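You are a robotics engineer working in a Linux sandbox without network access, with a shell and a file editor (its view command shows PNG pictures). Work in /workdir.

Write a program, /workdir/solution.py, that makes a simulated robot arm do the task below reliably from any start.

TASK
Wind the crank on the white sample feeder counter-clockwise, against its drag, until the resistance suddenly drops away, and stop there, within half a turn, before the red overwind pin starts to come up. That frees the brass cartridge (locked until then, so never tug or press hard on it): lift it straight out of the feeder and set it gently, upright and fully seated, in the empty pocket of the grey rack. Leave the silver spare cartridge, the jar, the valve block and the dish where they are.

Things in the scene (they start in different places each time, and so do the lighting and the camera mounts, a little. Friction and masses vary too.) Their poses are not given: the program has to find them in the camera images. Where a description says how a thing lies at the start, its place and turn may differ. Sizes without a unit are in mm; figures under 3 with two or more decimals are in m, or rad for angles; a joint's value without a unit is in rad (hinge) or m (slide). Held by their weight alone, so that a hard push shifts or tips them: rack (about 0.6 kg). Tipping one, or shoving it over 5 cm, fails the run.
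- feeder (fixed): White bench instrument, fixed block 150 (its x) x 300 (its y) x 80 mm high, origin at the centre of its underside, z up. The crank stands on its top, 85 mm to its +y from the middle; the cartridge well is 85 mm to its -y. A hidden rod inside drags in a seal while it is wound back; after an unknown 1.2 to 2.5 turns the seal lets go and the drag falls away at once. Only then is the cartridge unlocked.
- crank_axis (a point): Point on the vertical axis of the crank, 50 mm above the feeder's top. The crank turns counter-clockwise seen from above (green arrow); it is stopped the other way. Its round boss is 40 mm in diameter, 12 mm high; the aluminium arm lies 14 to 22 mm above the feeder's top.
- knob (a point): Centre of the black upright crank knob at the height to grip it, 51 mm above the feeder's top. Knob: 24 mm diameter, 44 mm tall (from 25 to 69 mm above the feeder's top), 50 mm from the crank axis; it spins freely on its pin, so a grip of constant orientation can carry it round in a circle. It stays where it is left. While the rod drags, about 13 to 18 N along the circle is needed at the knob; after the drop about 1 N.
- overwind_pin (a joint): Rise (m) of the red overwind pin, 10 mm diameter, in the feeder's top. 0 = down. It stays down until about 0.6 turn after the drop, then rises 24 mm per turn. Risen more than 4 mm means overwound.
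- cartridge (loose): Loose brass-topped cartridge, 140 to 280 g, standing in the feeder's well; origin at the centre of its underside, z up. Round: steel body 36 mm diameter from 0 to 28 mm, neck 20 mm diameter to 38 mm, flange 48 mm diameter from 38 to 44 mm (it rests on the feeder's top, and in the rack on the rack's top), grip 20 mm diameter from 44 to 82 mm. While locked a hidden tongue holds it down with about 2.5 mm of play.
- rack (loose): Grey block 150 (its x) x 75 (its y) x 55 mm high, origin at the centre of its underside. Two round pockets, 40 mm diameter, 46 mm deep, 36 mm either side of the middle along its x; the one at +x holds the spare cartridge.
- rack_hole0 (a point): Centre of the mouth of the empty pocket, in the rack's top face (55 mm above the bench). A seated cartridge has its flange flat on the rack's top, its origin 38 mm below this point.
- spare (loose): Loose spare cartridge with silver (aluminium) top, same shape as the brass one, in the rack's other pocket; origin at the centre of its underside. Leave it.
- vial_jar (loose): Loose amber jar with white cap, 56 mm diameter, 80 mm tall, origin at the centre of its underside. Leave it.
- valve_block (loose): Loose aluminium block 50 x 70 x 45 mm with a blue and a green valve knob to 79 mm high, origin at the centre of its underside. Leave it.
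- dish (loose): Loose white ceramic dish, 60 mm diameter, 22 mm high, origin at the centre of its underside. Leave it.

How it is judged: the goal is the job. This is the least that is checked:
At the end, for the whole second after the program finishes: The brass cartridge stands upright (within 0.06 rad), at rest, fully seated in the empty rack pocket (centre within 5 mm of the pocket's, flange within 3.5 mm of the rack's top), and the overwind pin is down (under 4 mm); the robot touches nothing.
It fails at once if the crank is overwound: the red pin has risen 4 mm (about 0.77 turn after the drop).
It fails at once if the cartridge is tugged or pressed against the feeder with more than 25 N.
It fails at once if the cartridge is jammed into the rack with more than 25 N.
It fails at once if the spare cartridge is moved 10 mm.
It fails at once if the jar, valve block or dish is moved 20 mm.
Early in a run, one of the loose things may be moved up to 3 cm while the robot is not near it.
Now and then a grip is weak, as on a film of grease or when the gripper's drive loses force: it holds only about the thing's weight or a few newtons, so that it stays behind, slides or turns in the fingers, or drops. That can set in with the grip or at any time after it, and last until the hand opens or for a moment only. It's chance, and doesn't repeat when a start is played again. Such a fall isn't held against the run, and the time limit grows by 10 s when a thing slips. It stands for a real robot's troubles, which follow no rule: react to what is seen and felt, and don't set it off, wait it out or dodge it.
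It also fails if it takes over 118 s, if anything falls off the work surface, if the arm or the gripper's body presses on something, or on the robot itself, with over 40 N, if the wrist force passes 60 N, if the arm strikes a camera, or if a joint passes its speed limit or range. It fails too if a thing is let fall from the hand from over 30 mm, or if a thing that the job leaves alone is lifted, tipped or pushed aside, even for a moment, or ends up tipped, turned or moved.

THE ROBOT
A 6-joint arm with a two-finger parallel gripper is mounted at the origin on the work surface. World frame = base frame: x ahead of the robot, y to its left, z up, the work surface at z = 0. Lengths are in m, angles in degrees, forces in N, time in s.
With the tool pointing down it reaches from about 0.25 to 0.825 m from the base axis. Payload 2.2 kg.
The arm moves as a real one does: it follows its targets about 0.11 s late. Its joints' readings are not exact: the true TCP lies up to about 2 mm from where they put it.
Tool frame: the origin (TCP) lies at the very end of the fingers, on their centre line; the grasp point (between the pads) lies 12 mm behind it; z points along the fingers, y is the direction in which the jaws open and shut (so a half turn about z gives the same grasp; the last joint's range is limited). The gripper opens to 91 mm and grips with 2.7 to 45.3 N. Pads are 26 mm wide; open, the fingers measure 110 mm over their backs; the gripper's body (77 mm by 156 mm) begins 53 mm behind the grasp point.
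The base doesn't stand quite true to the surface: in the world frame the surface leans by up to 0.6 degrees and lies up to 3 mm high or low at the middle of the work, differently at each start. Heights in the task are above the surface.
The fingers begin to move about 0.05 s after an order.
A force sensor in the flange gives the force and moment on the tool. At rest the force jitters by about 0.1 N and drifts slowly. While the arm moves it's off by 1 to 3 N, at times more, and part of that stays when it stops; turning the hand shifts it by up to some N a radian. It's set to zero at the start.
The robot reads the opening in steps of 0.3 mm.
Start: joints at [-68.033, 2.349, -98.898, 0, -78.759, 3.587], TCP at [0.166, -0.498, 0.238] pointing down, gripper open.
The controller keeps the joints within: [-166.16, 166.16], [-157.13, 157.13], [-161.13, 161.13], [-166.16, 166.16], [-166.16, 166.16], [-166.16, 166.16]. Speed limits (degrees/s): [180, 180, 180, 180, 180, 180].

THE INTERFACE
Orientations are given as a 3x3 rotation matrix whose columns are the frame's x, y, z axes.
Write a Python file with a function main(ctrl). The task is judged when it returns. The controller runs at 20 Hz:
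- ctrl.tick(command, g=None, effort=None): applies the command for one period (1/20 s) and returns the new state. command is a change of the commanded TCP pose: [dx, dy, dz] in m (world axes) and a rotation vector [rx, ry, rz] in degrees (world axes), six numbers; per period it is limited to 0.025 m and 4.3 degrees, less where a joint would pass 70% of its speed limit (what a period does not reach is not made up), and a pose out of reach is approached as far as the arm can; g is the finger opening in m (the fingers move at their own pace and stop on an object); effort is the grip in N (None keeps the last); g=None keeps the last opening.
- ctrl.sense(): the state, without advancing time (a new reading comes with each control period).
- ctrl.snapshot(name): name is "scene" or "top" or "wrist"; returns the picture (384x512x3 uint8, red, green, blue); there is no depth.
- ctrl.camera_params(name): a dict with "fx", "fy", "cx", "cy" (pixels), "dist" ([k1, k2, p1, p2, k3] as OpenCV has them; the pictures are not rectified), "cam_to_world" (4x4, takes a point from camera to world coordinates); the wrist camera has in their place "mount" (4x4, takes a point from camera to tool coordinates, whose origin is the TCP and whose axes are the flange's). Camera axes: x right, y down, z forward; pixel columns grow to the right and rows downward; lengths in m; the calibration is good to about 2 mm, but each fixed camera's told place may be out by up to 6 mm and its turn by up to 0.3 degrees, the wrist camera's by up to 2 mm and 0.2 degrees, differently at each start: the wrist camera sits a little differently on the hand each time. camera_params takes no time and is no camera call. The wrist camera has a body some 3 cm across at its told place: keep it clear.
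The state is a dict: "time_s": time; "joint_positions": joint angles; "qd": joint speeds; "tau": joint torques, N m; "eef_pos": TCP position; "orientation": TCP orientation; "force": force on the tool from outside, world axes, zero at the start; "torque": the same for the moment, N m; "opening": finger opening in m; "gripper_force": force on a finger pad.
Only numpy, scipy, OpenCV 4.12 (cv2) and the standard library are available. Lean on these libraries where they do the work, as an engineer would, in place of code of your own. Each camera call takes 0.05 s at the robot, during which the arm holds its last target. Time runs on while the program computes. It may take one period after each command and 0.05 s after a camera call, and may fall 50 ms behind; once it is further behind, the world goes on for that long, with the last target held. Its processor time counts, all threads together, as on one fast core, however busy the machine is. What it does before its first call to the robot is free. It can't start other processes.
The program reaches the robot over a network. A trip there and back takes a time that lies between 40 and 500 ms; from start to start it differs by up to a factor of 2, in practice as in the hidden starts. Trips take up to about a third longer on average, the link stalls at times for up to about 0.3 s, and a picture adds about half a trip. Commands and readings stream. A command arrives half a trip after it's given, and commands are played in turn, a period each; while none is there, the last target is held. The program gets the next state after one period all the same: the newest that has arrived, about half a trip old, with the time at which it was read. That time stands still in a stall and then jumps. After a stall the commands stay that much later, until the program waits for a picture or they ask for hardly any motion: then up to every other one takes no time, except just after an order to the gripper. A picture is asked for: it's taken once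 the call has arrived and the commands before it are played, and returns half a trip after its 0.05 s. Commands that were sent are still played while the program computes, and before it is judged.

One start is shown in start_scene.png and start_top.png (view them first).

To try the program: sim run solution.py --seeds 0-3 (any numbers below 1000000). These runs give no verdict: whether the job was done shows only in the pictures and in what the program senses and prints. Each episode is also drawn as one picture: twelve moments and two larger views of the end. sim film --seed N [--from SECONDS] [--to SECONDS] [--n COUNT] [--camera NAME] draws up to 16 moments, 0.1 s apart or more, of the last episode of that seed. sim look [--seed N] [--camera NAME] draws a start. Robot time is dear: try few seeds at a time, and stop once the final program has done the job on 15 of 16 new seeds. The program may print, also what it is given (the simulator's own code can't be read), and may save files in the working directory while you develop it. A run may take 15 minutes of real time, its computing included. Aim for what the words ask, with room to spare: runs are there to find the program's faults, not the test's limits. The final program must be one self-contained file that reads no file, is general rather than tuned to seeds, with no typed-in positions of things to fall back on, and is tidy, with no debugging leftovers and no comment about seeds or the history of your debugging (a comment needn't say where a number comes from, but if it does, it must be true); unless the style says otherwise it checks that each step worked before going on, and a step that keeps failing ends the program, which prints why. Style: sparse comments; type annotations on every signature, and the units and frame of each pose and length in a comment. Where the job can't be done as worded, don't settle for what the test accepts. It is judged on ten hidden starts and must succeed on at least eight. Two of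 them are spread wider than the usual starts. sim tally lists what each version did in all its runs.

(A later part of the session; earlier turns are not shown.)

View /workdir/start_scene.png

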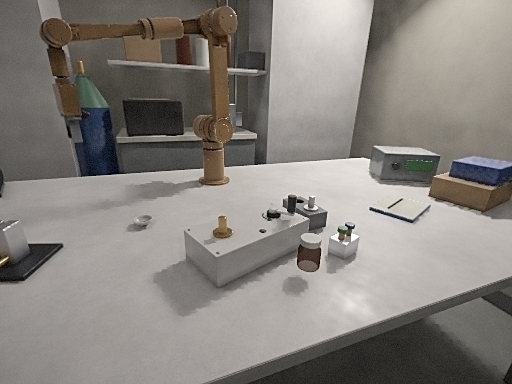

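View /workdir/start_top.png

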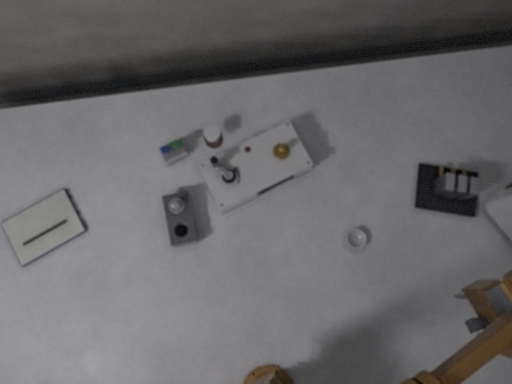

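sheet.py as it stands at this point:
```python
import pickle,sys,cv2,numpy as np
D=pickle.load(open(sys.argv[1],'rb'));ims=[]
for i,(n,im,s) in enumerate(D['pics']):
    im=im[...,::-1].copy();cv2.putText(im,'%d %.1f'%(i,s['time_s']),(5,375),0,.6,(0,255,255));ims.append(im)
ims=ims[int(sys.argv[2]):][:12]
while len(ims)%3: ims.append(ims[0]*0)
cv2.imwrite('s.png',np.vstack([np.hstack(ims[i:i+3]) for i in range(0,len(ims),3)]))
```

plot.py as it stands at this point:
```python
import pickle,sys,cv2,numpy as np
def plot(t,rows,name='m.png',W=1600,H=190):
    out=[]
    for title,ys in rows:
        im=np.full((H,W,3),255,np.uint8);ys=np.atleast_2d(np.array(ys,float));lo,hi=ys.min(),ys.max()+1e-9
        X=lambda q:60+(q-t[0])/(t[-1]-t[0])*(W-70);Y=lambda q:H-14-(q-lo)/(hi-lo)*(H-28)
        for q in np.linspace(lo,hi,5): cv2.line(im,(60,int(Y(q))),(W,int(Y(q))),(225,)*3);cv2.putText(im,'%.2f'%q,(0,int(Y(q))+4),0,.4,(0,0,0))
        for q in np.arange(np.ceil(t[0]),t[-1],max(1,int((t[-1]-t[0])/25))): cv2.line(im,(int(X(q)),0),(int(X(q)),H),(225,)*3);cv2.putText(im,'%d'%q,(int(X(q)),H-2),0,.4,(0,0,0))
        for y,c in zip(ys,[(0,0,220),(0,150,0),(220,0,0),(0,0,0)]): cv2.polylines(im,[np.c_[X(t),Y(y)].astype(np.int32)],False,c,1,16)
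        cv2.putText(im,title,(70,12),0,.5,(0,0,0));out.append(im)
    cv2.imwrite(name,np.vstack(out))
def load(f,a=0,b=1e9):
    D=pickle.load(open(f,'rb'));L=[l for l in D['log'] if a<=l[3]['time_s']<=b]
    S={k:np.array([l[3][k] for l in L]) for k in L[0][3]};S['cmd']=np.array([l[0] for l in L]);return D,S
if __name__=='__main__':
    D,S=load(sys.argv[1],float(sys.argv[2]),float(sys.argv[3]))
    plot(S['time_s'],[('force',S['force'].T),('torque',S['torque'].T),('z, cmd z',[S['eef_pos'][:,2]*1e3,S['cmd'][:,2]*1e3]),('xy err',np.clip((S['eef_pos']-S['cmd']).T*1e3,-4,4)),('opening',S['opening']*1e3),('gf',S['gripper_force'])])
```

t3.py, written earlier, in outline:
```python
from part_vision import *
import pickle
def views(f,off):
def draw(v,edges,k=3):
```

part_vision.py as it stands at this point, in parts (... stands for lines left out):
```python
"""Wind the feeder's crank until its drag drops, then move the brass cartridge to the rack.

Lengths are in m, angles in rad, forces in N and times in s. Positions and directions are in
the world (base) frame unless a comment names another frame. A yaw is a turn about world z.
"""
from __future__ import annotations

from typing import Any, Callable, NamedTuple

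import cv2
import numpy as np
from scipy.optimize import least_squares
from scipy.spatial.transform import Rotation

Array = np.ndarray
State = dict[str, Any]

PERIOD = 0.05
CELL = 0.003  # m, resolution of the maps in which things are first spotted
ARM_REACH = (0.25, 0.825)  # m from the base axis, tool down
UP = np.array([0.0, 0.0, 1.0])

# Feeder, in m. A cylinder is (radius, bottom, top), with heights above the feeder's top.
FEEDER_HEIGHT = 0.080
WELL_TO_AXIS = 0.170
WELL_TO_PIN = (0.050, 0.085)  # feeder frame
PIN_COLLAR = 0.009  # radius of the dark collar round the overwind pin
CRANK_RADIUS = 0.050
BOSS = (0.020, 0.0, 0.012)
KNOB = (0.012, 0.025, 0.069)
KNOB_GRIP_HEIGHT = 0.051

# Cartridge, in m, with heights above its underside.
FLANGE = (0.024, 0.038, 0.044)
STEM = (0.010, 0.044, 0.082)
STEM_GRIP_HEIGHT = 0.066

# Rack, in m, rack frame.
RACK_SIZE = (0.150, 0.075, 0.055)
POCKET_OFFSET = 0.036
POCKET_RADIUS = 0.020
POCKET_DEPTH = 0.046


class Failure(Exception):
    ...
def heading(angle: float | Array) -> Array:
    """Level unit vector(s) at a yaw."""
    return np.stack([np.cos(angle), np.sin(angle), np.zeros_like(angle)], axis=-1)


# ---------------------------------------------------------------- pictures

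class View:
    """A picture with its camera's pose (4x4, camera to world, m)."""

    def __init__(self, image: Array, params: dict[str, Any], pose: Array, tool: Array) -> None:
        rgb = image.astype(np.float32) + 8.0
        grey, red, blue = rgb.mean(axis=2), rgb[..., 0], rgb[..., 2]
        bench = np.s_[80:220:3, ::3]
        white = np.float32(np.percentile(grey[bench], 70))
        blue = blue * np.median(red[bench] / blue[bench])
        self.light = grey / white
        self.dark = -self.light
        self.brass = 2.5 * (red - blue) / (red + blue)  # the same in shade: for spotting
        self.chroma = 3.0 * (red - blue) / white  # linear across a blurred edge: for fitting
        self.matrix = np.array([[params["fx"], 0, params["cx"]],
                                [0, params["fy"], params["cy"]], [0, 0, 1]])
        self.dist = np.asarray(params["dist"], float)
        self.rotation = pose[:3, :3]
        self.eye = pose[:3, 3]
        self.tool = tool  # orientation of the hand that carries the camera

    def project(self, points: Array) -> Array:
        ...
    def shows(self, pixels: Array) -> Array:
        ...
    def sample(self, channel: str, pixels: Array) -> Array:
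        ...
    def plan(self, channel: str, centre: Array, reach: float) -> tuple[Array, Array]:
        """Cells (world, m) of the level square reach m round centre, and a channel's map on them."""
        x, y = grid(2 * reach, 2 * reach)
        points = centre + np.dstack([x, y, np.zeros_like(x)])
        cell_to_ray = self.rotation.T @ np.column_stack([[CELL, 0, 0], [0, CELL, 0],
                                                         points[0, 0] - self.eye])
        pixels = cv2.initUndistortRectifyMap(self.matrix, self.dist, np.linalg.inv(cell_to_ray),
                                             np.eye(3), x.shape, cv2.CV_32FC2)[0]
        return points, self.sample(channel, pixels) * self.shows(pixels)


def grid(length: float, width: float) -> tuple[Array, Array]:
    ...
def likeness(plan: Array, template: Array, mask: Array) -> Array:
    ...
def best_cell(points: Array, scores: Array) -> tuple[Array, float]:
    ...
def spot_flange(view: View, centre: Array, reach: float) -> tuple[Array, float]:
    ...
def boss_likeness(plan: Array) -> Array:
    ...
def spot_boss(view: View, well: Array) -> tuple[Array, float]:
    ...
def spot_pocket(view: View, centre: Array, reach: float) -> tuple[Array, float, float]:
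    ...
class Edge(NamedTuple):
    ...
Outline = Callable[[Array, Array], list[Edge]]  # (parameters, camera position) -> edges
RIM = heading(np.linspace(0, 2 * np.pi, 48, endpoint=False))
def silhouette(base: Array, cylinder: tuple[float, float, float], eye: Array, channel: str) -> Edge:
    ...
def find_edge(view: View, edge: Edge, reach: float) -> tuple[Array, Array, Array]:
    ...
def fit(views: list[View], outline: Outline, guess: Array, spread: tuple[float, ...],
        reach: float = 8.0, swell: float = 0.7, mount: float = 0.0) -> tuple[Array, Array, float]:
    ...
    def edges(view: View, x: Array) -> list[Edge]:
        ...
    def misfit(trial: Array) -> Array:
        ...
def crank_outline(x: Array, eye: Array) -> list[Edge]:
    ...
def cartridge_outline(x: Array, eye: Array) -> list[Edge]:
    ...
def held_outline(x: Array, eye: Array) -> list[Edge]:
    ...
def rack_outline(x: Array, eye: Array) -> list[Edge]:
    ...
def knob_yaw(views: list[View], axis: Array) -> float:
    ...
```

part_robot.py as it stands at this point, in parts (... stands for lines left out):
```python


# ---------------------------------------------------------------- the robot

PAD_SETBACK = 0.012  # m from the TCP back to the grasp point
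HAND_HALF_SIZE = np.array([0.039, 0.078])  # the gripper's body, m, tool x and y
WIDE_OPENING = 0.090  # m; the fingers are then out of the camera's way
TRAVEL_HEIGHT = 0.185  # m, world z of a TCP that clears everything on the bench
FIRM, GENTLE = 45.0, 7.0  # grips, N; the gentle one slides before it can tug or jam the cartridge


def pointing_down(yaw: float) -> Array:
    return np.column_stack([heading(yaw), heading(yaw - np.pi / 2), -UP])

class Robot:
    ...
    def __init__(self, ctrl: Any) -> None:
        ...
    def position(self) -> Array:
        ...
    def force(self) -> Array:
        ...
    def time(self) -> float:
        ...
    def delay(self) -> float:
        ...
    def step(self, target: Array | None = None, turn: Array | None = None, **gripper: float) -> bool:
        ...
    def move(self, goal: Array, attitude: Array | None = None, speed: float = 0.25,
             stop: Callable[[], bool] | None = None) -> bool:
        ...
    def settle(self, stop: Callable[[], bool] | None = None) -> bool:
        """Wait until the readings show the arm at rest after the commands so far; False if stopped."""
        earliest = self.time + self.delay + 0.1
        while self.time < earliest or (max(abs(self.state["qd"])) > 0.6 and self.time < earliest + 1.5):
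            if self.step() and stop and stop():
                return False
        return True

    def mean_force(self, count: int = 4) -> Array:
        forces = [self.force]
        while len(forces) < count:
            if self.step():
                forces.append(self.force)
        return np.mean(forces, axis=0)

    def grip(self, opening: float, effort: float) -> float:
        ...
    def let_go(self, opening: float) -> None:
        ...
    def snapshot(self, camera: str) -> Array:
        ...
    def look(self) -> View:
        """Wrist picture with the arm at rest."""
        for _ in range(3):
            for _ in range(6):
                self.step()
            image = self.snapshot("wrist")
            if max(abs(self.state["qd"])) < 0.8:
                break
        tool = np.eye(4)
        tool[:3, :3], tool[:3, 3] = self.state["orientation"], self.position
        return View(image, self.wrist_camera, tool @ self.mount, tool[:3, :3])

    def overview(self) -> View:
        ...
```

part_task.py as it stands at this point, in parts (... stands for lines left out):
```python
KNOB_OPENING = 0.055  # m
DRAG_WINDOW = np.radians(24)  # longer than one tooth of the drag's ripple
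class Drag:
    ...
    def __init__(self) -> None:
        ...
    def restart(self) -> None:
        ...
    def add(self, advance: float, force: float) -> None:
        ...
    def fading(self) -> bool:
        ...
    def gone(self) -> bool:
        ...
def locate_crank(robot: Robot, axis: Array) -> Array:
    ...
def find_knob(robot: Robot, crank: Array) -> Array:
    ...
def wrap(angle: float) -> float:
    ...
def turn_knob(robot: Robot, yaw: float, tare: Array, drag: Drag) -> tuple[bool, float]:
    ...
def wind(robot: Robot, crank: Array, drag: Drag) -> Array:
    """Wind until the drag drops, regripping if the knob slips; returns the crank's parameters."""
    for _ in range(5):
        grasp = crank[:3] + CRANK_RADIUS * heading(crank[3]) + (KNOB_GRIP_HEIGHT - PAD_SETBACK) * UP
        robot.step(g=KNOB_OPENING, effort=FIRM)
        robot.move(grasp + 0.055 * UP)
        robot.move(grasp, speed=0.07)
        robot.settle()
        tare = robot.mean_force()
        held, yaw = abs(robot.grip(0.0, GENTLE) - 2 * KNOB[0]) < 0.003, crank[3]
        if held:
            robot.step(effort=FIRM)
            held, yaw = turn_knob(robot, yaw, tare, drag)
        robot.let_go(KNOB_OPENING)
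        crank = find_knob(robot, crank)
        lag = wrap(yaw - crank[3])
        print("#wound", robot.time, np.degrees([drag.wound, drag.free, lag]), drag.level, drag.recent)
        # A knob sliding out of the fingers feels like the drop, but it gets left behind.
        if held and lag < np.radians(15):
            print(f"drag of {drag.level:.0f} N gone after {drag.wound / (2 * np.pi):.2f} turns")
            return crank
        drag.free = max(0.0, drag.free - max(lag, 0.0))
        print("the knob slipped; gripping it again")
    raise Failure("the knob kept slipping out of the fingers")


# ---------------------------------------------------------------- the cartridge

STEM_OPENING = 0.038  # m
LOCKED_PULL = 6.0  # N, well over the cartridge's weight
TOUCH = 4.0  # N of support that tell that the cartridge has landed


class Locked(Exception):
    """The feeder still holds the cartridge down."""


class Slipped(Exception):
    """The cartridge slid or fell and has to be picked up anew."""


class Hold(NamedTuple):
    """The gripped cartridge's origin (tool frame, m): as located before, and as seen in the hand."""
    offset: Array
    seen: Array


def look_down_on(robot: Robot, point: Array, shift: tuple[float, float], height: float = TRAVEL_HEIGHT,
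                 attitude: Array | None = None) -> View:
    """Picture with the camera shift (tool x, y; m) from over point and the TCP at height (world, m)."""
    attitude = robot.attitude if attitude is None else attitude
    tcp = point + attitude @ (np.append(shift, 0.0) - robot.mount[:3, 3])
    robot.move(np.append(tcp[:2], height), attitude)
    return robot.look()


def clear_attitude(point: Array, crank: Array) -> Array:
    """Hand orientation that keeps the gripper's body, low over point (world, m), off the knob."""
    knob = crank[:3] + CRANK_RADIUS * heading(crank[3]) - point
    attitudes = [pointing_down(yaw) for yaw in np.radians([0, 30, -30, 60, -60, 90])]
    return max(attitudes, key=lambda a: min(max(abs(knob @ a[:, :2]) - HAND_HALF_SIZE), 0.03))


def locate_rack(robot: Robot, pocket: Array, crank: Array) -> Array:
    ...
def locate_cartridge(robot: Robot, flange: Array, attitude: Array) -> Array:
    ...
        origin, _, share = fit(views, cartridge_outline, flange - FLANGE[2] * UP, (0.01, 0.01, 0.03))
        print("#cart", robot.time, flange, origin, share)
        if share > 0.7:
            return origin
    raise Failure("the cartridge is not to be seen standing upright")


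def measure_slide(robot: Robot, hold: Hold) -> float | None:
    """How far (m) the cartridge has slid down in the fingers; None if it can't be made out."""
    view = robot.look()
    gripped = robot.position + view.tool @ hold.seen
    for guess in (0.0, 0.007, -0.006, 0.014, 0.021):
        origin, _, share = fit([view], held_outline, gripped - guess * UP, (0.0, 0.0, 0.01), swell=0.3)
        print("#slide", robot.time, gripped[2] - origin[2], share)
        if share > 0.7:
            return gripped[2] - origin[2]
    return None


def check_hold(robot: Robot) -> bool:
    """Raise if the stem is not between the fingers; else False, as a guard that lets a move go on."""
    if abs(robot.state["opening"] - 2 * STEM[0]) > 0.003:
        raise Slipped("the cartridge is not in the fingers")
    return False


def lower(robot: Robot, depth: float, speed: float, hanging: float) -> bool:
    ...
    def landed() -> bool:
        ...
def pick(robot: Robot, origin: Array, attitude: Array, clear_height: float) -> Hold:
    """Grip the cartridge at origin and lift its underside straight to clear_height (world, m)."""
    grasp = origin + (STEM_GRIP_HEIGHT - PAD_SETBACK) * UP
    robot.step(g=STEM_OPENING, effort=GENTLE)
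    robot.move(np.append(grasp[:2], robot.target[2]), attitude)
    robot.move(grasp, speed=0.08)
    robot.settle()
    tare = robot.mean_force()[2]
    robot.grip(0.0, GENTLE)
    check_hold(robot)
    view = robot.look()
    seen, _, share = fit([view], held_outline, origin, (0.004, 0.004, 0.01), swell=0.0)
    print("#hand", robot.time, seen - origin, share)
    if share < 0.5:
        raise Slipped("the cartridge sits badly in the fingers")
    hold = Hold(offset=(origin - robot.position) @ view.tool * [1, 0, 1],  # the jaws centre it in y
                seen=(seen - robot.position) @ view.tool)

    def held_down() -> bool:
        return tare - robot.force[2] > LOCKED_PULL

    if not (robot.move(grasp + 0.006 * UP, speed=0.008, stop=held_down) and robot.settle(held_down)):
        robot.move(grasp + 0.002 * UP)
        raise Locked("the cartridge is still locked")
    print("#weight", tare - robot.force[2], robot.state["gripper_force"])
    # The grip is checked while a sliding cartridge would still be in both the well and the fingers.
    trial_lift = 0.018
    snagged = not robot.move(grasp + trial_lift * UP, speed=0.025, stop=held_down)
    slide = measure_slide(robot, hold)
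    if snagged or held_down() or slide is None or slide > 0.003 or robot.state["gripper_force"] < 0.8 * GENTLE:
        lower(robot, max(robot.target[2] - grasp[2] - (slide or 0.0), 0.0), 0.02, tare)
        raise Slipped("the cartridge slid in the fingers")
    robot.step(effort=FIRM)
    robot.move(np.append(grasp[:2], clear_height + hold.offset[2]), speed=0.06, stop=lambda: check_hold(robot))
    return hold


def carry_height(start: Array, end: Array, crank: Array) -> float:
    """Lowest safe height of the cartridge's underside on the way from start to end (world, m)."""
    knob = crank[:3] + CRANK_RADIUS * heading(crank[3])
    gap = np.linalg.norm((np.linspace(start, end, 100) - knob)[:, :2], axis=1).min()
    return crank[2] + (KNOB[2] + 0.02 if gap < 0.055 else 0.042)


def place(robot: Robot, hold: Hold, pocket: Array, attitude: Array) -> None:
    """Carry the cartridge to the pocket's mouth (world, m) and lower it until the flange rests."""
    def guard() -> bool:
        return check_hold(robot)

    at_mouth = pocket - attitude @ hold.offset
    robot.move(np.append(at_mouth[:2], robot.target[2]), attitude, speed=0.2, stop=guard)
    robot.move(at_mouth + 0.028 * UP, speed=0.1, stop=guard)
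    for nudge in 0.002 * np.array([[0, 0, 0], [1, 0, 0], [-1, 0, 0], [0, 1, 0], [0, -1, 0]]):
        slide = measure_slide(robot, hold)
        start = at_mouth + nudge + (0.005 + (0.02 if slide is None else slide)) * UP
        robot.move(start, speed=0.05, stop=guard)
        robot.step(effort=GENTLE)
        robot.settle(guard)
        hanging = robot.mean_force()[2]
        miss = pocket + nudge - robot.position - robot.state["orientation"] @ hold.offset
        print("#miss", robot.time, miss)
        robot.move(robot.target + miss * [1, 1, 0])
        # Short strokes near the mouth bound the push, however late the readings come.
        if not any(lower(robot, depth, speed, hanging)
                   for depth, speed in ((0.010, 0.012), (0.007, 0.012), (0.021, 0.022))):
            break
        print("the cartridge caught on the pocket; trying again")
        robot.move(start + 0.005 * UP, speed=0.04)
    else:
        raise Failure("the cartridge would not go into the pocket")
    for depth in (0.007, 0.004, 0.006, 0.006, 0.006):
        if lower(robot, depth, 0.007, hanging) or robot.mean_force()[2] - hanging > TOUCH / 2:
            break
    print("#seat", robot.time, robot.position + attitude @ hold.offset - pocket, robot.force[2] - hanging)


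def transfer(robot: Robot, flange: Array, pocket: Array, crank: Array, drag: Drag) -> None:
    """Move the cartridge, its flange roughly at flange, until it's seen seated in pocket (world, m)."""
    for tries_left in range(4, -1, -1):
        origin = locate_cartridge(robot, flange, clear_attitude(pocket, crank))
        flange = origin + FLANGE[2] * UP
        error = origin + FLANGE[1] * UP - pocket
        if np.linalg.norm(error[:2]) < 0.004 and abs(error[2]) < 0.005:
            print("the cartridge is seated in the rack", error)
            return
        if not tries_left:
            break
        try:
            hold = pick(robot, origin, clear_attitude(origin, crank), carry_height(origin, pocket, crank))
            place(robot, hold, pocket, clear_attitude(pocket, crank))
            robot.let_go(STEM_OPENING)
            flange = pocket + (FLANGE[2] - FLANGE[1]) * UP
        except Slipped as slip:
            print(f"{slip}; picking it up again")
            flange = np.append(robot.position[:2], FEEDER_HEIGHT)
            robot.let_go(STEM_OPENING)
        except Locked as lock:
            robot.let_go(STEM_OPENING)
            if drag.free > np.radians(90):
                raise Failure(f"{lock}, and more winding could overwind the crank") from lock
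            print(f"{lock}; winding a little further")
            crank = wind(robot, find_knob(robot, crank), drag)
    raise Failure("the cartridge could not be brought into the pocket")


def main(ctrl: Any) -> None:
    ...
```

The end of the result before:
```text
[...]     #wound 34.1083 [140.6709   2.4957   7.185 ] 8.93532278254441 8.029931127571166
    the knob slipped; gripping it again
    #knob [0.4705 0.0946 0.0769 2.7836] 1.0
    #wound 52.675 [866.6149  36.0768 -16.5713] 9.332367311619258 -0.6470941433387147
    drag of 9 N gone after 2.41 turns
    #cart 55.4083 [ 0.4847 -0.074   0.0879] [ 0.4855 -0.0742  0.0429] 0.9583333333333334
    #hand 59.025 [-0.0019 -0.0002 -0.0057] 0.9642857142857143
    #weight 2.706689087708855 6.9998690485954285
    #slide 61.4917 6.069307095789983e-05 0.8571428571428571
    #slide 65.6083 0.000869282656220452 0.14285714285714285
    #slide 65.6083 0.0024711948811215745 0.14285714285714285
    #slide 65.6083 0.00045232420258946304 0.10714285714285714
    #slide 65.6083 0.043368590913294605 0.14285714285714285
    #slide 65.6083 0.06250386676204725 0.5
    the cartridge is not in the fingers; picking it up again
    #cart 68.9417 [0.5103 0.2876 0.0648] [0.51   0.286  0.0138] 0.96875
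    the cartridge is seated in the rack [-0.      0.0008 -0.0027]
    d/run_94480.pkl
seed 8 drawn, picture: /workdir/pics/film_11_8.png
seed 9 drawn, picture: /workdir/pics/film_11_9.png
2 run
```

```bash
cd /workdir; python3 sheet.py d/run_17132.pkl -6; python3 plot.py d/run_17132.pkl 19 64; python3 -c "
from plot import *
for f in ('17132','94480'):
    D,S=load(f'd/run_{f}.pkl',19,25);print(np.ptp(S['force'],axis=0),(S['force']-S['force'][0]).min(0))"
```

View /workdir/s.png

View /workdir/m.png

```text
[ 2.69442283  2.97653536 10.98160858] [ -1.24965817  -1.03166568 -10.83718675]
[ 3.26886192  2.96456634 12.48981478] [ -0.66751852  -1.59675281 -12.13001626]
```

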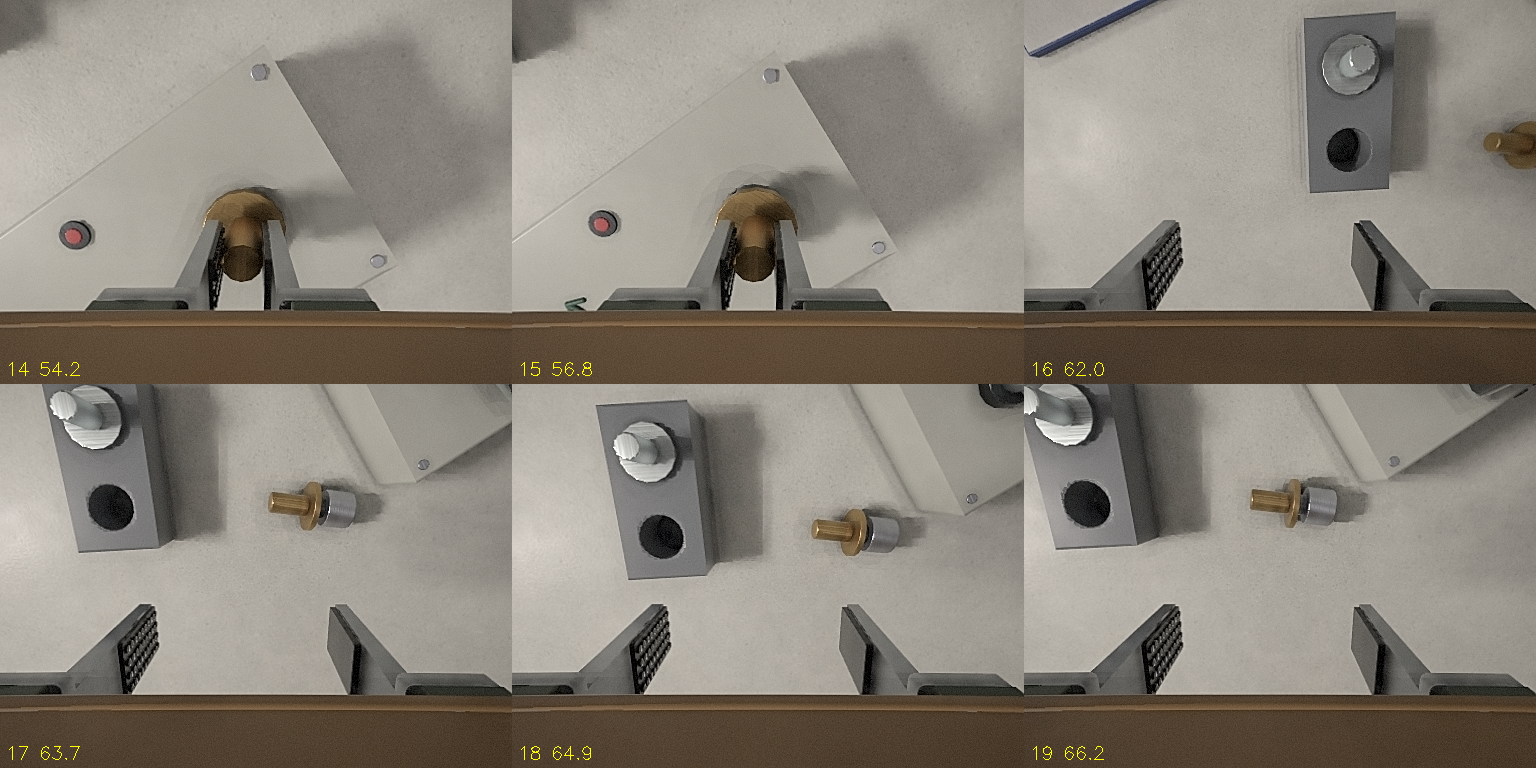

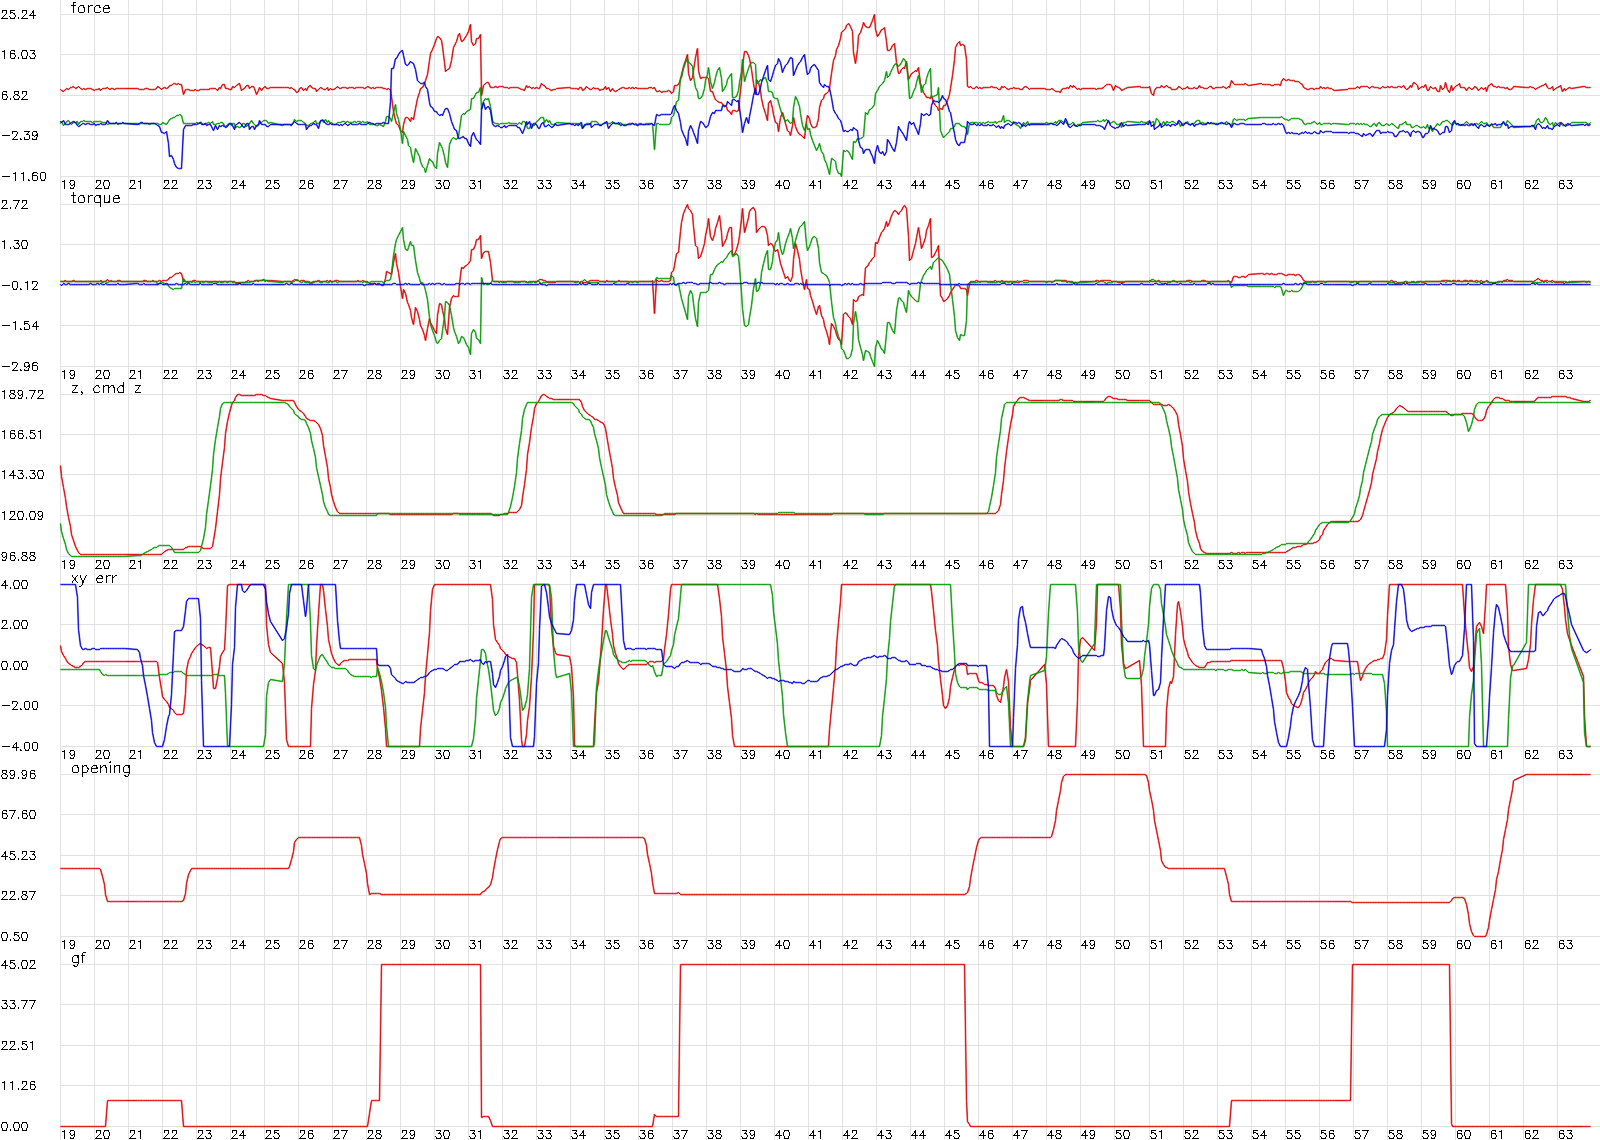

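```bash
cd /workdir; python3 - <<'E'
s=open('part_vision.py').read()
s=s.replace("import least_squares","import least_squares, minimize").replace("from typing","from dataclasses import dataclass\nfrom typing")
s=s.replace("FEEDER_HEIGHT = 0.080\n","FEEDER_HEIGHT = 0.080\nFEEDER_SIZE = (0.150, 0.300)  # feeder frame\n")
s=s.replace("STEM_GRIP_HEIGHT = 0.066\n","STEM_GRIP_HEIGHT = 0.066\nBODY_RADIUS = 0.018\nLYING_SLOPE = np.arctan2(FLANGE[0] - BODY_RADIUS, FLANGE[1])  # of its axis, resting on body and flange\n")
s+='''

def fit_lying(views: list[View], middle: Array) -> tuple[Array, Array, float]:
    """Origin (world, m), axis and silhouette overlap of a cartridge lying with its brass at middle."""
    rims = [np.vstack([radius * RIM[::2] + (z - STEM_GRIP_HEIGHT) * UP for z in ends])
            for radius, *ends in (FLANGE, STEM)]
    centres = [view.project(middle[None])[0] for view in views]
    masks = [cv2.getRectSubPix(view.brass, (121, 121), tuple(c)) > 0.35 for view, c in zip(views, centres)]

    def frame(yaw: float) -> Array:
        return Rotation.from_euler("yz", [np.pi / 2 - LYING_SLOPE, yaw]).as_matrix()

    def mismatch(x: Array) -> float:
        overlap = 0.0
        for view, centre, mask in zip(views, centres, masks):
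            drawn = np.zeros(mask.shape, np.uint8)
            for rim in rims:
                pixels = view.project(x[:3] + rim @ frame(x[3]).T) - centre + 60
                cv2.fillConvexPoly(drawn, cv2.convexHull((16 * pixels).astype(np.int32)), 1, shift=4)
            overlap += (drawn & mask).sum() / ((drawn | mask).sum() + 1)
        return -overlap / len(views)

    start = min((np.append(middle + 0.012 * heading(yaw), yaw) for yaw in np.arange(0, 2 * np.pi, 0.15)),
                key=mismatch)
    simplex = start + np.vstack([np.zeros(4), np.diag([0.006, 0.006, 0.015, 0.2])])
    best = minimize(mismatch, start, method="Nelder-Mead", options={"initial_simplex": simplex, "maxfev": 300})
    axis = frame(best.x[3])[:, 2]
    return best.x[:3] - STEM_GRIP_HEIGHT * axis, axis, -best.fun
'''
open('part_vision.py','w').write(s)

s=open('part_robot.py').read()
s=s.replace("HAND_HALF_SIZE = np.array([0.039, 0.078])  # the gripper's body, m, tool x and y\n","HAND_HALF_SIZE = np.array([0.039, 0.078])  # the gripper's body, m, tool x and y\nHAND_SETBACK = 0.065  # m from the TCP back to the gripper's body\n")
s=s.replace('''        return View(image, self.wrist_camera''','''        _, down, ahead, _ = np.linalg.solve(self.mount, [HAND_HALF_SIZE[0], 0.0, -HAND_SETBACK, 1.0])
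        hand_row = int(self.wrist_camera["cy"] + self.wrist_camera["fy"] * down / ahead)
        print("#row", hand_row) if len(self.trips) < 3 else None
        return View(image, self.wrist_camera''')
open('part_robot.py','w').write(s)
E
python3 - <<'E'
import sys;sys.path.insert(0,'/workdir')
from t3 import *
import glob,time
for f in sorted(glob.glob('/workdir/d/run*')):
    D=pickle.load(open(f,'rb'));w=D['cams']['wrist'];v=views(f,[0,0])[1]
    q=np.linalg.solve(w['mount'],[.039,0,-.065,1]);r=np.argmax((v.brass>.3).mean(1)>.5)
    d=w['mount'][:3,:3]@[0,(r-w['cy'])/w['fy'],1]
    print(w['cy']+w['fy']*q[1]/q[2],r,w['mount'][:3,3],w['mount'][:3,3]+d*(.0385-w['mount'][0,3])/d[0])
V=views('/workdir/d/run_17132.pkl',[-.0004,-.0002])
for z in (.024,.044):
    f=spot_flange(V[-1],np.array([.355,.19,z]),.2);t=time.process_time();print(f,fit_lying(V[-2:],f[0]),time.process_time()-t)
print(fit_lying(V[12:14],np.array([.567,-.0497,.087])))
E
```

```text
214.42634732277207 313 [ 0.0711  0.0057 -0.1524] [ 0.0385  0.0057 -0.1096]
214.43683756543516 311 [ 0.0711  0.0057 -0.1524] [ 0.0385  0.0057 -0.1091]
214.42155892295824 310 [ 0.0711  0.0057 -0.1524] [ 0.0385  0.0057 -0.1089]
214.4244045690799 304 [ 0.0711  0.0057 -0.1524] [ 0.0385  0.0057 -0.1073]
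214.4270246763726 312 [ 0.0711  0.0057 -0.1524] [ 0.0385  0.0057 -0.1094]
214.43850456245656 313 [ 0.0711  0.0057 -0.1524] [ 0.0385  0.0057 -0.1096]
214.43775343439302 302 [ 0.0711  0.0057 -0.1524] [ 0.0385  0.0057 -0.1068]
214.4282387423254 311 [ 0.0711  0.0057 -0.1524] [ 0.0385  0.0057 -0.1091]
214.44082619584262 311 [ 0.0711  0.0057 -0.1524] [ 0.0385  0.0057 -0.1091]
(array([0.355, 0.19 , 0.024]), 0.6909752488136292) (array([0.3478, 0.1337, 0.006 ]), array([0.1113, 0.9815, 0.156 ]), np.float64(0.8516566903774809)) 0.03878554500000009
(array([0.355, 0.19 , 0.044]), 0.6934100985527039) (array([0.3485, 0.1336, 0.0054]), array([0.1032, 0.9824, 0.156 ]), np.float64(0.855579945749677)) 0.03799787499999985
(array([ 0.5176, -0.0705,  0.0638]), array([0.9213, 0.3563, 0.156 ]), np.float64(0.6222986184113668))
```

```bash
cd /workdir; python3 - <<'E'
s=open('part_vision.py').read()
s=s.replace('''    """A picture with its camera's pose (4x4, camera to world, m)."""

    def __init__(self, image: Array, params: dict[str, Any], pose: Array, tool: Array) -> None:''','''    """A picture with its camera's pose (4x4, camera to world, m); the hand hides it from hand_row on."""

    def __init__(self, image: Array, params: dict[str, Any], pose: Array, tool: Array,
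                 hand_row: float = np.inf) -> None:''')
s=s.replace("        self.tool = tool ","        self.hand_row = hand_row\n        self.tool = tool ").replace("pixels) * self.shows(pixels)","pixels) * (self.shows(pixels) & (pixels[..., 1] < self.hand_row))")
s=s[:s.index("def fit_lying")]+'''def fit_lying(view: View, brass: Array, floor: float) -> tuple[Array, Array, float]:
    """Grip point (world, m), axis and silhouette overlap of a cartridge lying at world z = floor m.

    brass is any point (world, m) on the line of sight to its brass part."""
    rims = [np.vstack([radius * RIM[::2] + (z - STEM_GRIP_HEIGHT) * UP for z in ends])
            for radius, *ends in (FLANGE, STEM)]
    height = floor + BODY_RADIUS * np.cos(LYING_SLOPE) + STEM_GRIP_HEIGHT * np.sin(LYING_SLOPE)
    middle = view.eye + (brass - view.eye) * (height - view.eye[2]) / (brass[2] - view.eye[2])
    centre = view.project(middle[None])[0]
    mask = cv2.getRectSubPix(view.brass, (121, 121), tuple(centre)) > 0.35

    def frame(yaw: float) -> Array:
        return Rotation.from_euler("yz", [np.pi / 2 - LYING_SLOPE, yaw]).as_matrix()

    def mismatch(x: Array) -> float:
        drawn = np.zeros(mask.shape, np.uint8)
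        for rim in rims:
            pixels = view.project([x[0], x[1], height] + rim @ frame(x[2]).T) - centre + 60
            cv2.fillConvexPoly(drawn, cv2.convexHull((16 * pixels).astype(np.int32)), 1, shift=4)
        return -np.count_nonzero(drawn & mask) / (np.count_nonzero(drawn | mask) + 1)

    start = min((np.append((middle + 0.012 * heading(yaw))[:2], yaw)
                 for yaw in np.arange(0, 2 * np.pi, 0.15)), key=mismatch)
    simplex = start + np.vstack([np.zeros(3), np.diag([0.006, 0.006, 0.2])])
    best = minimize(mismatch, start, method="Nelder-Mead", options={"initial_simplex": simplex})
    return np.append(best.x[:2], height), frame(best.x[2])[:, 2], -best.fun
'''
open('part_vision.py','w').write(s)

s=open('part_robot.py').read()
a=s.index("        _, down, ahead");b=s.index("        return View(image, self.wrist")
s=s[:a]+s[b:]
s=s.replace("tool @ self.mount, tool[:3, :3])","tool @ self.mount, tool[:3, :3], HAND_ROW)").replace("WIDE_OPENING =","HAND_ROW = 290  # the gripper's body fills the wrist picture below about this row\nWIDE_OPENING =")
s=s.replace('''    def mean_force''','''    def arrive(self, goal: Array, attitude: Array, speed: float = 0.25) -> None:
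        """Move to goal (world, m), come to rest, and make up for what the controller held back."""
        for _ in range(3):
            self.move(goal, attitude, speed)
            self.settle()
            twist = Rotation.from_matrix(attitude.T @ self.state["orientation"]).magnitude()
            if np.linalg.norm(self.position - goal) < 0.003 and twist < 0.015:
                return
            self.target, self.attitude = self.position, np.array(self.state["orientation"])
        raise Failure("the arm cannot get to a pose that it needs")

    def descend(self, goal: Array) -> None:
        """Bring the open fingers down to goal (world, m) and to rest; back off if they meet anything."""
        start, free = self.target, self.force

        def bumped() -> bool:
            return bool(np.linalg.norm(self.force - free) > 10.0)

        if not (self.move(goal, speed=0.07, stop=bumped) and self.settle(bumped)):
            self.move(start)
            raise Failure("the hand met something on its way down")

    def mean_force''')
open('part_robot.py','w').write(s)

s=open('part_task.py').read()
s=s.replace('''        robot.move(grasp, speed=0.07)
        robot.settle()
''','''        robot.descend(grasp)
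''').replace('''    robot.move(np.append(grasp[:2], robot.target[2]), attitude)
    robot.move(grasp, speed=0.08)
    robot.settle()
''','''    robot.arrive(np.append(grasp[:2], TRAVEL_HEIGHT), attitude)
    robot.descend(grasp)
''')
a=s.index("def look_down_on");b=s.index("def clear_attitude");look=s[a:b]
b=s.index("def measure_slide")
s=s[:a]+'''@dataclass
class Layout:
    """Where things were found (world, m)."""
    crank: Array  # see crank_outline
    rack: Array  # see rack_outline
    well: Array
    coloured: Array  # points on coloured things, such as the jar and the valve knobs

    @property
    def pocket(self) -> Array:
        return self.rack[:3]

    @property
    def knob(self) -> Array:
        return self.crank[:3] + CRANK_RADIUS * heading(self.crank[3])

    @property
    def feeder(self) -> tuple[Array, float]:
        """Middle of the feeder's top (world, m) and its yaw."""
        along = (self.crank[:3] - self.well) * [1, 1, 0]
        return self.crank[:3] - along / 2, np.arctan2(-along[0], along[1])

    def attitude_over(self, point: Array) -> Array:
        """Hand orientation that keeps the gripper's body, low over point (world, m), off the knob."""
        attitudes = [pointing_down(yaw) for yaw in np.radians([0, 30, -30, 60, -60, 90])]
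        return max(attitudes, key=lambda a: min(max(abs((self.knob - point) @ a[:, :2]) - HAND_HALF_SIZE), 0.03))

    def carry_height(self, start: Array) -> float:
        """Lowest safe world z (m) of the cartridge's underside from start (world, m) to the pocket."""
        gap = np.linalg.norm((np.linspace(start, self.pocket, 100) - self.knob)[:, :2], axis=1).min()
        return self.crank[2] + (KNOB[2] + 0.02 if gap < 0.055 else 0.042)

    def clearance(self, tcp: Array, attitude: Array) -> float:
        """Gap (m) between the open hand at tcp (world, m) and the things on the bench."""
        parts = [((-0.013, -0.036, -HAND_SETBACK), (0.013, 0.036, 0.0)),  # fingers, body, camera; tool frame
                 ((*-HAND_HALF_SIZE, -0.17), (*HAND_HALF_SIZE, -HAND_SETBACK)),
                 ((0.05, -0.02, -0.17), (0.09, 0.02, -0.135))]
        cube = np.mgrid[0:1:9j, 0:1:9j, 0:1:9j].reshape(3, -1).T
        hand = tcp + np.vstack([low + cube * np.subtract(high, low) for low, high in parts]) @ attitude.T
        along = POCKET_OFFSET * heading(self.rack[3])
        blocks = [(*self.feeder, FEEDER_SIZE), (self.knob + KNOB[2] * UP, 0.0, (0.03, 0.03)),
                  (self.crank[:3] + KNOB[1] * UP, 0.0, (0.04, 0.04)),
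                  (self.pocket + along, self.rack[3], RACK_SIZE[:2]),
                  (self.pocket + 2 * along + (STEM[2] - FLANGE[1]) * UP, 0.0, (0.04, 0.04))]
        blocks += [(point + 0.03 * UP, 0.0, (0.06, 0.06)) for point in self.coloured
                   if np.linalg.norm(point - tcp) < 0.25]
        return min(((hand - top) @ Rotation.from_euler("z", yaw).as_matrix() @ np.diag([1, 1, 1]) * 0
                    ).sum() for top, yaw, size in blocks)


'''+look+'''def locate_rack(robot: Robot, pocket: Array) -> Array:
    """Rack parameters (see rack_outline) from a rough position of the empty pocket (world, m)."""
    robot.step(g=WIDE_OPENING)
    for _ in range(3):
        far = look_down_on(robot, pocket, (0.065, 0.025))
        pocket, yaw, score = spot_pocket(far, pocket, 0.17)
        middle = pocket + POCKET_OFFSET * heading(yaw)
        rack, _, share = fit([far], rack_outline, np.append(pocket, yaw), (0.01, 0.01, 0.003, 0.1), 6.0, 0.2)
        print("#rack far", pocket, score, rack, share)
        if share < 0.45:
            continue
        near = look_down_on(robot, middle, (0.02, -0.02))
        rack, _, share = fit([far, near], rack_outline, rack, (0.005, 0.005, 0.003, 0.1), 3.0, 0.2)
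        print("#rack", robot.time, rack, share)
        if share > 0.5:
            return rack
    raise Failure("the rack could not be made out in the wrist pictures")


def locate_cartridge(robot: Robot, flange: Array, layout: Layout) -> Array:
    """Origin of the cartridge, stood up if need be, from a rough position of its flange (both world, m)."""
    for _ in range(3):
        robot.step(g=WIDE_OPENING)
        views, across = [], []
        for shift in ((0.04, -0.07), (0.01, 0.0)):
            views.append(look_down_on(robot, flange, shift, attitude=layout.attitude_over(layout.pocket)))
            flange, _ = spot_flange(views[-1], flange, 0.1)
            ray = flange - views[-1].eye
            across.append(np.eye(3) - np.outer(ray, ray) / (ray @ ray))
        crossing = np.linalg.lstsq(np.vstack(across), np.hstack([a @ v.eye for a, v in zip(across, views)]))[0]
        flange[2] = np.clip(crossing[2], FLANGE[2], FEEDER_HEIGHT + FLANGE[2])
        origin, _, share = fit(views, cartridge_outline, flange - FLANGE[2] * UP, (0.01, 0.01, 0.03))
        print("#cart", robot.time, flange, origin, share)
        if share > 0.7:
            return origin
        floor = layout.crank[2] if flange[2] > FEEDER_HEIGHT else layout.pocket[2] - RACK_SIZE[2]
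        stem, axis, overlap = fit_lying(views[-1], flange, floor)
        print("#lying", stem, axis, overlap)
        if overlap > 0.7:
            print("the cartridge lies on its side; standing it up")
            flange = stand_up(robot, stem, axis, floor, layout)
    raise Failure("the cartridge is not to be seen standing upright")


def search(robot: Robot, layout: Layout) -> Array:
    """Rough position (world, m) of a dropped cartridge, from high over where the hand is."""
    robot.step(g=WIDE_OPENING)
    near = np.append((0.8 * robot.position + 0.2 * layout.well)[:2], RACK_SIZE[2])
    flange, score = spot_flange(look_down_on(robot, near, (0.06, 0.0), 0.33), near, 0.35)
    print("#search", flange, score)
    if score < 0.4:
        raise Failure("the dropped cartridge is nowhere to be seen")
    return flange


'''+s[b:]
s=s.replace('''        return min(((hand - top) @ Rotation.from_euler("z", yaw).as_matrix() @ np.diag([1, 1, 1]) * 0
                    ).sum() for top, yaw, size in blocks)
''','''        return min(gap_to_block(hand, *block).min() for block in blocks)
''').replace('''@dataclass
class Layout''','''def gap_to_block(points: Array, top: Array, yaw: float, size: tuple[float, ...]) -> Array:
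    """How far (m) points lie outside a block with the middle of its top at top (world, m)."""
    local = (points - top) @ Rotation.from_euler("z", yaw).as_matrix()
    return np.maximum((abs(local[:, :2]) - np.divide(size, 2)).max(axis=1), local[:, 2])


@dataclass
class Layout''')
a=s.index("def carry_height(start");b=s.index("def place(")
s=s[:a]+'''def plan_stand_up(stem: Array, axis: Array, layout: Layout) -> tuple[Array, Array, Array]:
    """Hand orientations to grip the lying stem (world, m) and to stand it up, and where (world, m).

    The quarter turn is shared between a lean at the grip and the opposite lean on the feeder's top."""
    middle, feeder_yaw = layout.feeder
    spot = middle - 0.035 * heading(feeder_yaw) - 0.025 * heading(feeder_yaw + np.pi / 2)
    yaw = np.arctan2(axis[1], axis[0])
    hinge = heading(yaw + np.pi / 2)
    level = pointing_down(wrap(2 * yaw) / 2)

    def clear(grip: Array, attitude: Array) -> bool:
        return layout.clearance(grip + PAD_SETBACK * attitude[:, 2], attitude) > 0.004

    for lean in np.radians([40, 32, 24, 16]):
        lying = Rotation.from_rotvec(lean * hinge).as_matrix() @ level
        standing = Rotation.from_rotvec((LYING_SLOPE - np.pi / 2) * hinge).as_matrix() @ lying
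        if clear(stem, lying) and clear(spot + STEM_GRIP_HEIGHT * UP, standing):
            print("#lean", np.degrees(lean))
            return lying, standing, spot
    raise Failure("the cartridge lies where the hand cannot get at it")


def stand_up(robot: Robot, stem: Array, axis: Array, floor: float, layout: Layout) -> Array:
    """Stand the cartridge lying at world z = floor m on the feeder; returns its flange (world, m)."""
    lying, standing, spot = plan_stand_up(stem, axis, layout)
    robot.step(g=0.05, effort=GENTLE)
    robot.arrive(np.append(stem[:2], TRAVEL_HEIGHT), lying)
    for _ in range(6):  # it may still be rolling
        before = stem
        stem, axis, overlap = fit_lying(robot.look(), stem - 0.012 * axis, floor)
        print("#lying", robot.time, stem, axis, overlap)
        if np.linalg.norm(stem - before) < 0.002:
            break
    if overlap < 0.6:
        return stem
    lying, standing, spot = plan_stand_up(stem, axis, layout)
    grasp = stem + PAD_SETBACK * lying[:, 2]
    robot.arrive(np.append(grasp[:2], TRAVEL_HEIGHT), lying)
    robot.descend(grasp)
    robot.grip(0.0, GENTLE)
    check_hold(robot)
    robot.step(effort=FIRM)
    robot.move(np.append(grasp[:2], TRAVEL_HEIGHT + 0.06), speed=0.12)
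    rest = spot + STEM_GRIP_HEIGHT * UP + PAD_SETBACK * standing[:, 2]
    robot.arrive(np.append(rest[:2], robot.target[2]), standing, speed=0.1)
    robot.move(rest + 0.008 * UP, speed=0.08, stop=lambda: check_hold(robot))
    robot.step(effort=GENTLE)
    robot.settle()
    set_down(robot, robot.mean_force()[2])
    print("#stood", robot.position - rest, robot.state["joint_positions"])
    robot.let_go(STEM_OPENING)
    robot.arrive(robot.target + 0.015 * UP, layout.attitude_over(layout.pocket))
    return spot + FLANGE[2] * UP


'''+s[b:]
s=s.replace('''    for depth in (0.007, 0.004, 0.006, 0.006, 0.006):
        if lower(robot, depth, 0.007, hanging) or robot.mean_force()[2] - hanging > TOUCH / 2:
            break
''','''    set_down(robot, hanging)
''').replace('''def pick(''','''def set_down(robot: Robot, hanging: float) -> None:
    """Creep down, in strokes of a few mm, until the cartridge's weight is taken."""
    for depth in (0.007, 0.004, 0.006, 0.006, 0.006):
        if lower(robot, depth, 0.007, hanging) or robot.mean_force()[2] - hanging > TOUCH / 2:
            return
    raise Slipped("the cartridge was not felt to land")


def pick(''')
s=s[:s.index("def transfer")]+'''def transfer(robot: Robot, layout: Layout, drag: Drag) -> None:
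    """Move the cartridge until it's seen seated in the pocket."""
    flange = layout.well
    for tries_left in range(4, -1, -1):
        try:
            origin = locate_cartridge(robot, flange, layout)
            flange = origin + FLANGE[2] * UP
            error = origin + FLANGE[1] * UP - layout.pocket
            if np.linalg.norm(error[:2]) < 0.004 and -0.007 < error[2] < 0.003:
                print(f"cartridge seated, seen {np.round(1000 * error, 1)} mm from its place")
                return
            if tries_left:
                hold = pick(robot, origin, layout.attitude_over(origin), layout.carry_height(origin))
                place(robot, hold, layout.pocket, layout.attitude_over(layout.pocket))
                robot.let_go(STEM_OPENING)
                flange = layout.pocket + (FLANGE[2] - FLANGE[1]) * UP
        except Slipped as slip:
            print(f"{slip}; looking for it again")
            flange = robot.position - 0.01 * UP
            robot.let_go(STEM_OPENING)
            if isinstance(slip, Dropped):
                flange = search(robot, layout)
        except Locked as lock:
            robot.let_go(STEM_OPENING)
            if drag.free > np.radians(70):
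                raise Failure(f"{lock}, and more winding could overwind the crank") from lock
            print(f"{lock}; winding on")
            layout.crank = wind(robot, find_knob(robot, layout.crank), drag)
    raise Failure("the cartridge could not be brought into the pocket")


def main(ctrl: Any) -> None:
    robot = Robot(ctrl)
    try:
        top = robot.overview()
        ahead = np.array([ARM_REACH[1] / 2, 0.0, 0.0])
        well, flange_score = spot_flange(top, ahead + FEEDER_HEIGHT * UP, 0.7)
        axis, boss_score = spot_boss(top, well)
        pocket, _, rack_score = spot_pocket(top, ahead + RACK_SIZE[2] * UP, 0.7)
        cells, colour = top.plan("brass", ahead + RACK_SIZE[2] * UP, 0.7)
        print("#", flange_score, boss_score, rack_score)
        if min(flange_score, boss_score, rack_score) < 0.4:
            raise Failure("the feeder or the rack is not to be seen in the top picture")
        drag = Drag()
        crank = wind(robot, locate_crank(robot, axis), drag)
        layout = Layout(crank, locate_rack(robot, pocket), well, cells[abs(colour) > 0.3][::8])
        transfer(robot, layout, drag)
    except Failure as failure:
        print(f"stopped: {failure}")
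'''
s=s.replace('''    """The cartridge slid or fell and has to be picked up anew."""
''','''    """The grip on the cartridge is bad and has to be taken anew."""


class Dropped(Slipped):
    """The cartridge has left the fingers."""
''').replace('raise Slipped("the cartridge is not in the fingers")','raise Dropped("the cartridge is not in the fingers")')
s=s.replace("look_down_on(robot, near, (0.06, 0.0), 0.33)","look_down_on(robot, near, (0.06, 0.0), 0.33, pointing_down(0.0))")
open('part_task.py','w').write(s)
E
cat > f_drop.py <<'E'

_st=dict(c=0);_place=place
def place(robot,hold,pocket,att):
    _st.setdefault('p',pocket); return _place(robot,hold,pocket,att)
def _fault(s,g,e):
    if 'p' in _st and _st['c']<7 and (_st['c'] or np.linalg.norm((s.p-_st['p'])[:2])<DROP_AT):
        _st['c']+=1; g=.022 if _st['c']<7 else 0.
    return g,e
E
(cat part_vision.py part_robot.py part_task.py; echo DROP_AT=0.19; cat f_drop.py part_log.py) > devf.py; sim run devf.py --seeds 10-11
```

```text
seed 10: ran (51.98 s, 2.11 s of it while the program computed)
  peaks (forces smoothed over 0.04 s; joint_speed as a share of its limit): {'wrist_N': 18.92, 'joint_speed': 0.45}
  printed:
    # 0.9752822518348694 0.8388735055923462 0.7787359356880188
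    #crank [ 0.5282 -0.0937  0.0784  1.5417] [0.001  0.0006 0.    ] 0.9153439153439153 0.3655333333333337
    #knob [ 0.5281 -0.094   0.0785  4.3688] 0.9838709677419355
    #wound 25.2917 [505.5027  31.3487 -16.4738] 9.452066258793398 -2.5416231205822815
    drag of 9 N gone after 1.40 turns
    #rack far [0.5341 0.336  0.055 ] 0.757439374923706 [ 0.535   0.334   0.0576 -0.2189] 0.7692307692307693
    #rack 29.2417 [ 0.5349  0.3339  0.0575 -0.2177] 0.7962085308056872
    #cart 33.7167 [ 0.4485 -0.243   0.0888] [ 0.45   -0.2441  0.0427] 0.9895833333333334
    #hand 38.2833 [-0.0017 -0.0014 -0.0053] 0.9642857142857143
    #weight 3.4648746078646986 6.982789412140846
    #slide 40.9917 -0.0002875461854276104 0.8928571428571429
    the cartridge is not in the fingers; looking for it again
    #search [0.5451 0.2521 0.055 ] 0.7194067239761353
    #cart 50.4333 [0.5451 0.2521 0.044 ] [ 0.5441  0.2549 -0.0022] 0.3125
    #lying [0.5436 0.2632 0.0306] [0.151  0.9762 0.156 ] 0.8628719275549805
    the cartridge lies on its side; standing it up
    stopped: the cartridge lies where the hand cannot get at it
    d/run_53185.pkl
seed 11: ran (109.44 s, 2.1 s of it while the program computed)
  peaks (forces smoothed over 0.04 s; joint_speed as a share of its limit): {'wrist_N': 21.7, 'joint_speed': 0.7}
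  printed:
    # 0.9749404788017273 0.6780056953430176 0.7488806843757629
    #crank [0.4756 0.0963 0.0755 5.0968] [ 0.0011 -0.0016  0.    ] 0.953125 0.33223333333333316
    #knob [0.4754 0.0955 0.0755 1.4908] 0.9841269841269841
    #wound 32.15 [871.7661  46.7488  -1.6266] 9.317720127364682 1.4396733727249935
    drag of 9 N gone after 2.42 turns
    #rack far [0.4831 0.375  0.055 ] 0.7278199791908264 [0.4807 0.3755 0.0513 0.1885] 0.7428571428571429
    #rack 35.5417 [0.4805 0.3752 0.0524 0.188 ] 0.7772511848341233
    #cart 39.375 [ 0.4155 -0.063   0.08  ] [ 0.4149 -0.0624  0.0395] 0.9791666666666666
    #hand 43.8417 [-0.002  -0.0002 -0.0065] 0.9642857142857143
    #weight 2.455097203001344 6.999967396259308
    #slide 46.4 -0.00036013434147436074 0.9285714285714286
    the cartridge is not in the fingers; looking for it again
    #search [0.5188 0.2792 0.055 ] 0.6637462377548218
    #cart 54.9333 [0.5188 0.2822 0.044 ] [ 0.5206  0.283  -0.0127] 0.3541666666666667
    #lying [0.5253 0.2907 0.0254] [0.4997 0.852  0.156 ] 0.8120849933598937
    the cartridge lies on its side; standing it up
    #lean 16.0
    #lying 57.6167 [0.5263 0.292  0.0254] [0.5035 0.8498 0.156 ] 0.8729623383923553
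    #lean 16.0
    #stood [0.0008 0.0003 0.0012] [ -38.1982   -1.6561 -133.8887   66.776   -78.9635 -131.4635]
    #cart 78.65 [0.4006 0.01   0.1195] [0.4007 0.0092 0.0775] 0.9375
    #hand 82.5667 [-0.0021  0.0005 -0.0066] 0.9642857142857143
    #weight 2.318127196472928 6.9992657750844955
    #slide 85.075 0.00020429622790058 0.8571428571428571
    #slide 89.7333 7.728282931029895e-05 0.9285714285714286
    #miss 90.8833 [ 0.0003 -0.0005 -0.0042]
    the cartridge caught on the pocket; trying again
    #slide 93.6 -0.00019993603156200773 0.9285714285714286
    #miss 94.45 [ 0.0003 -0.0006 -0.0047]
    the cartridge caught on the pocket; trying again
    #slide 97.0667 0.00017773420082897728 0.8928571428571429
    #miss 98.0167 [-0.0003 -0.0005 -0.0051]
    #seat 103.4667 [-0.0019  0.0003 -0.0388] 9.534455221725006
    #cart 107.95 [0.4775 0.3752 0.0584] [0.4779 0.3745 0.0111] 0.9583333333333334
    cartridge seated, seen [-2.6 -0.7 -3.2] mm from its place
    d/run_36669.pkl
seed 10 drawn, picture: /workdir/pics/film_13_10.png
seed 11 drawn, picture: /workdir/pics/film_13_11.png
2 run
```

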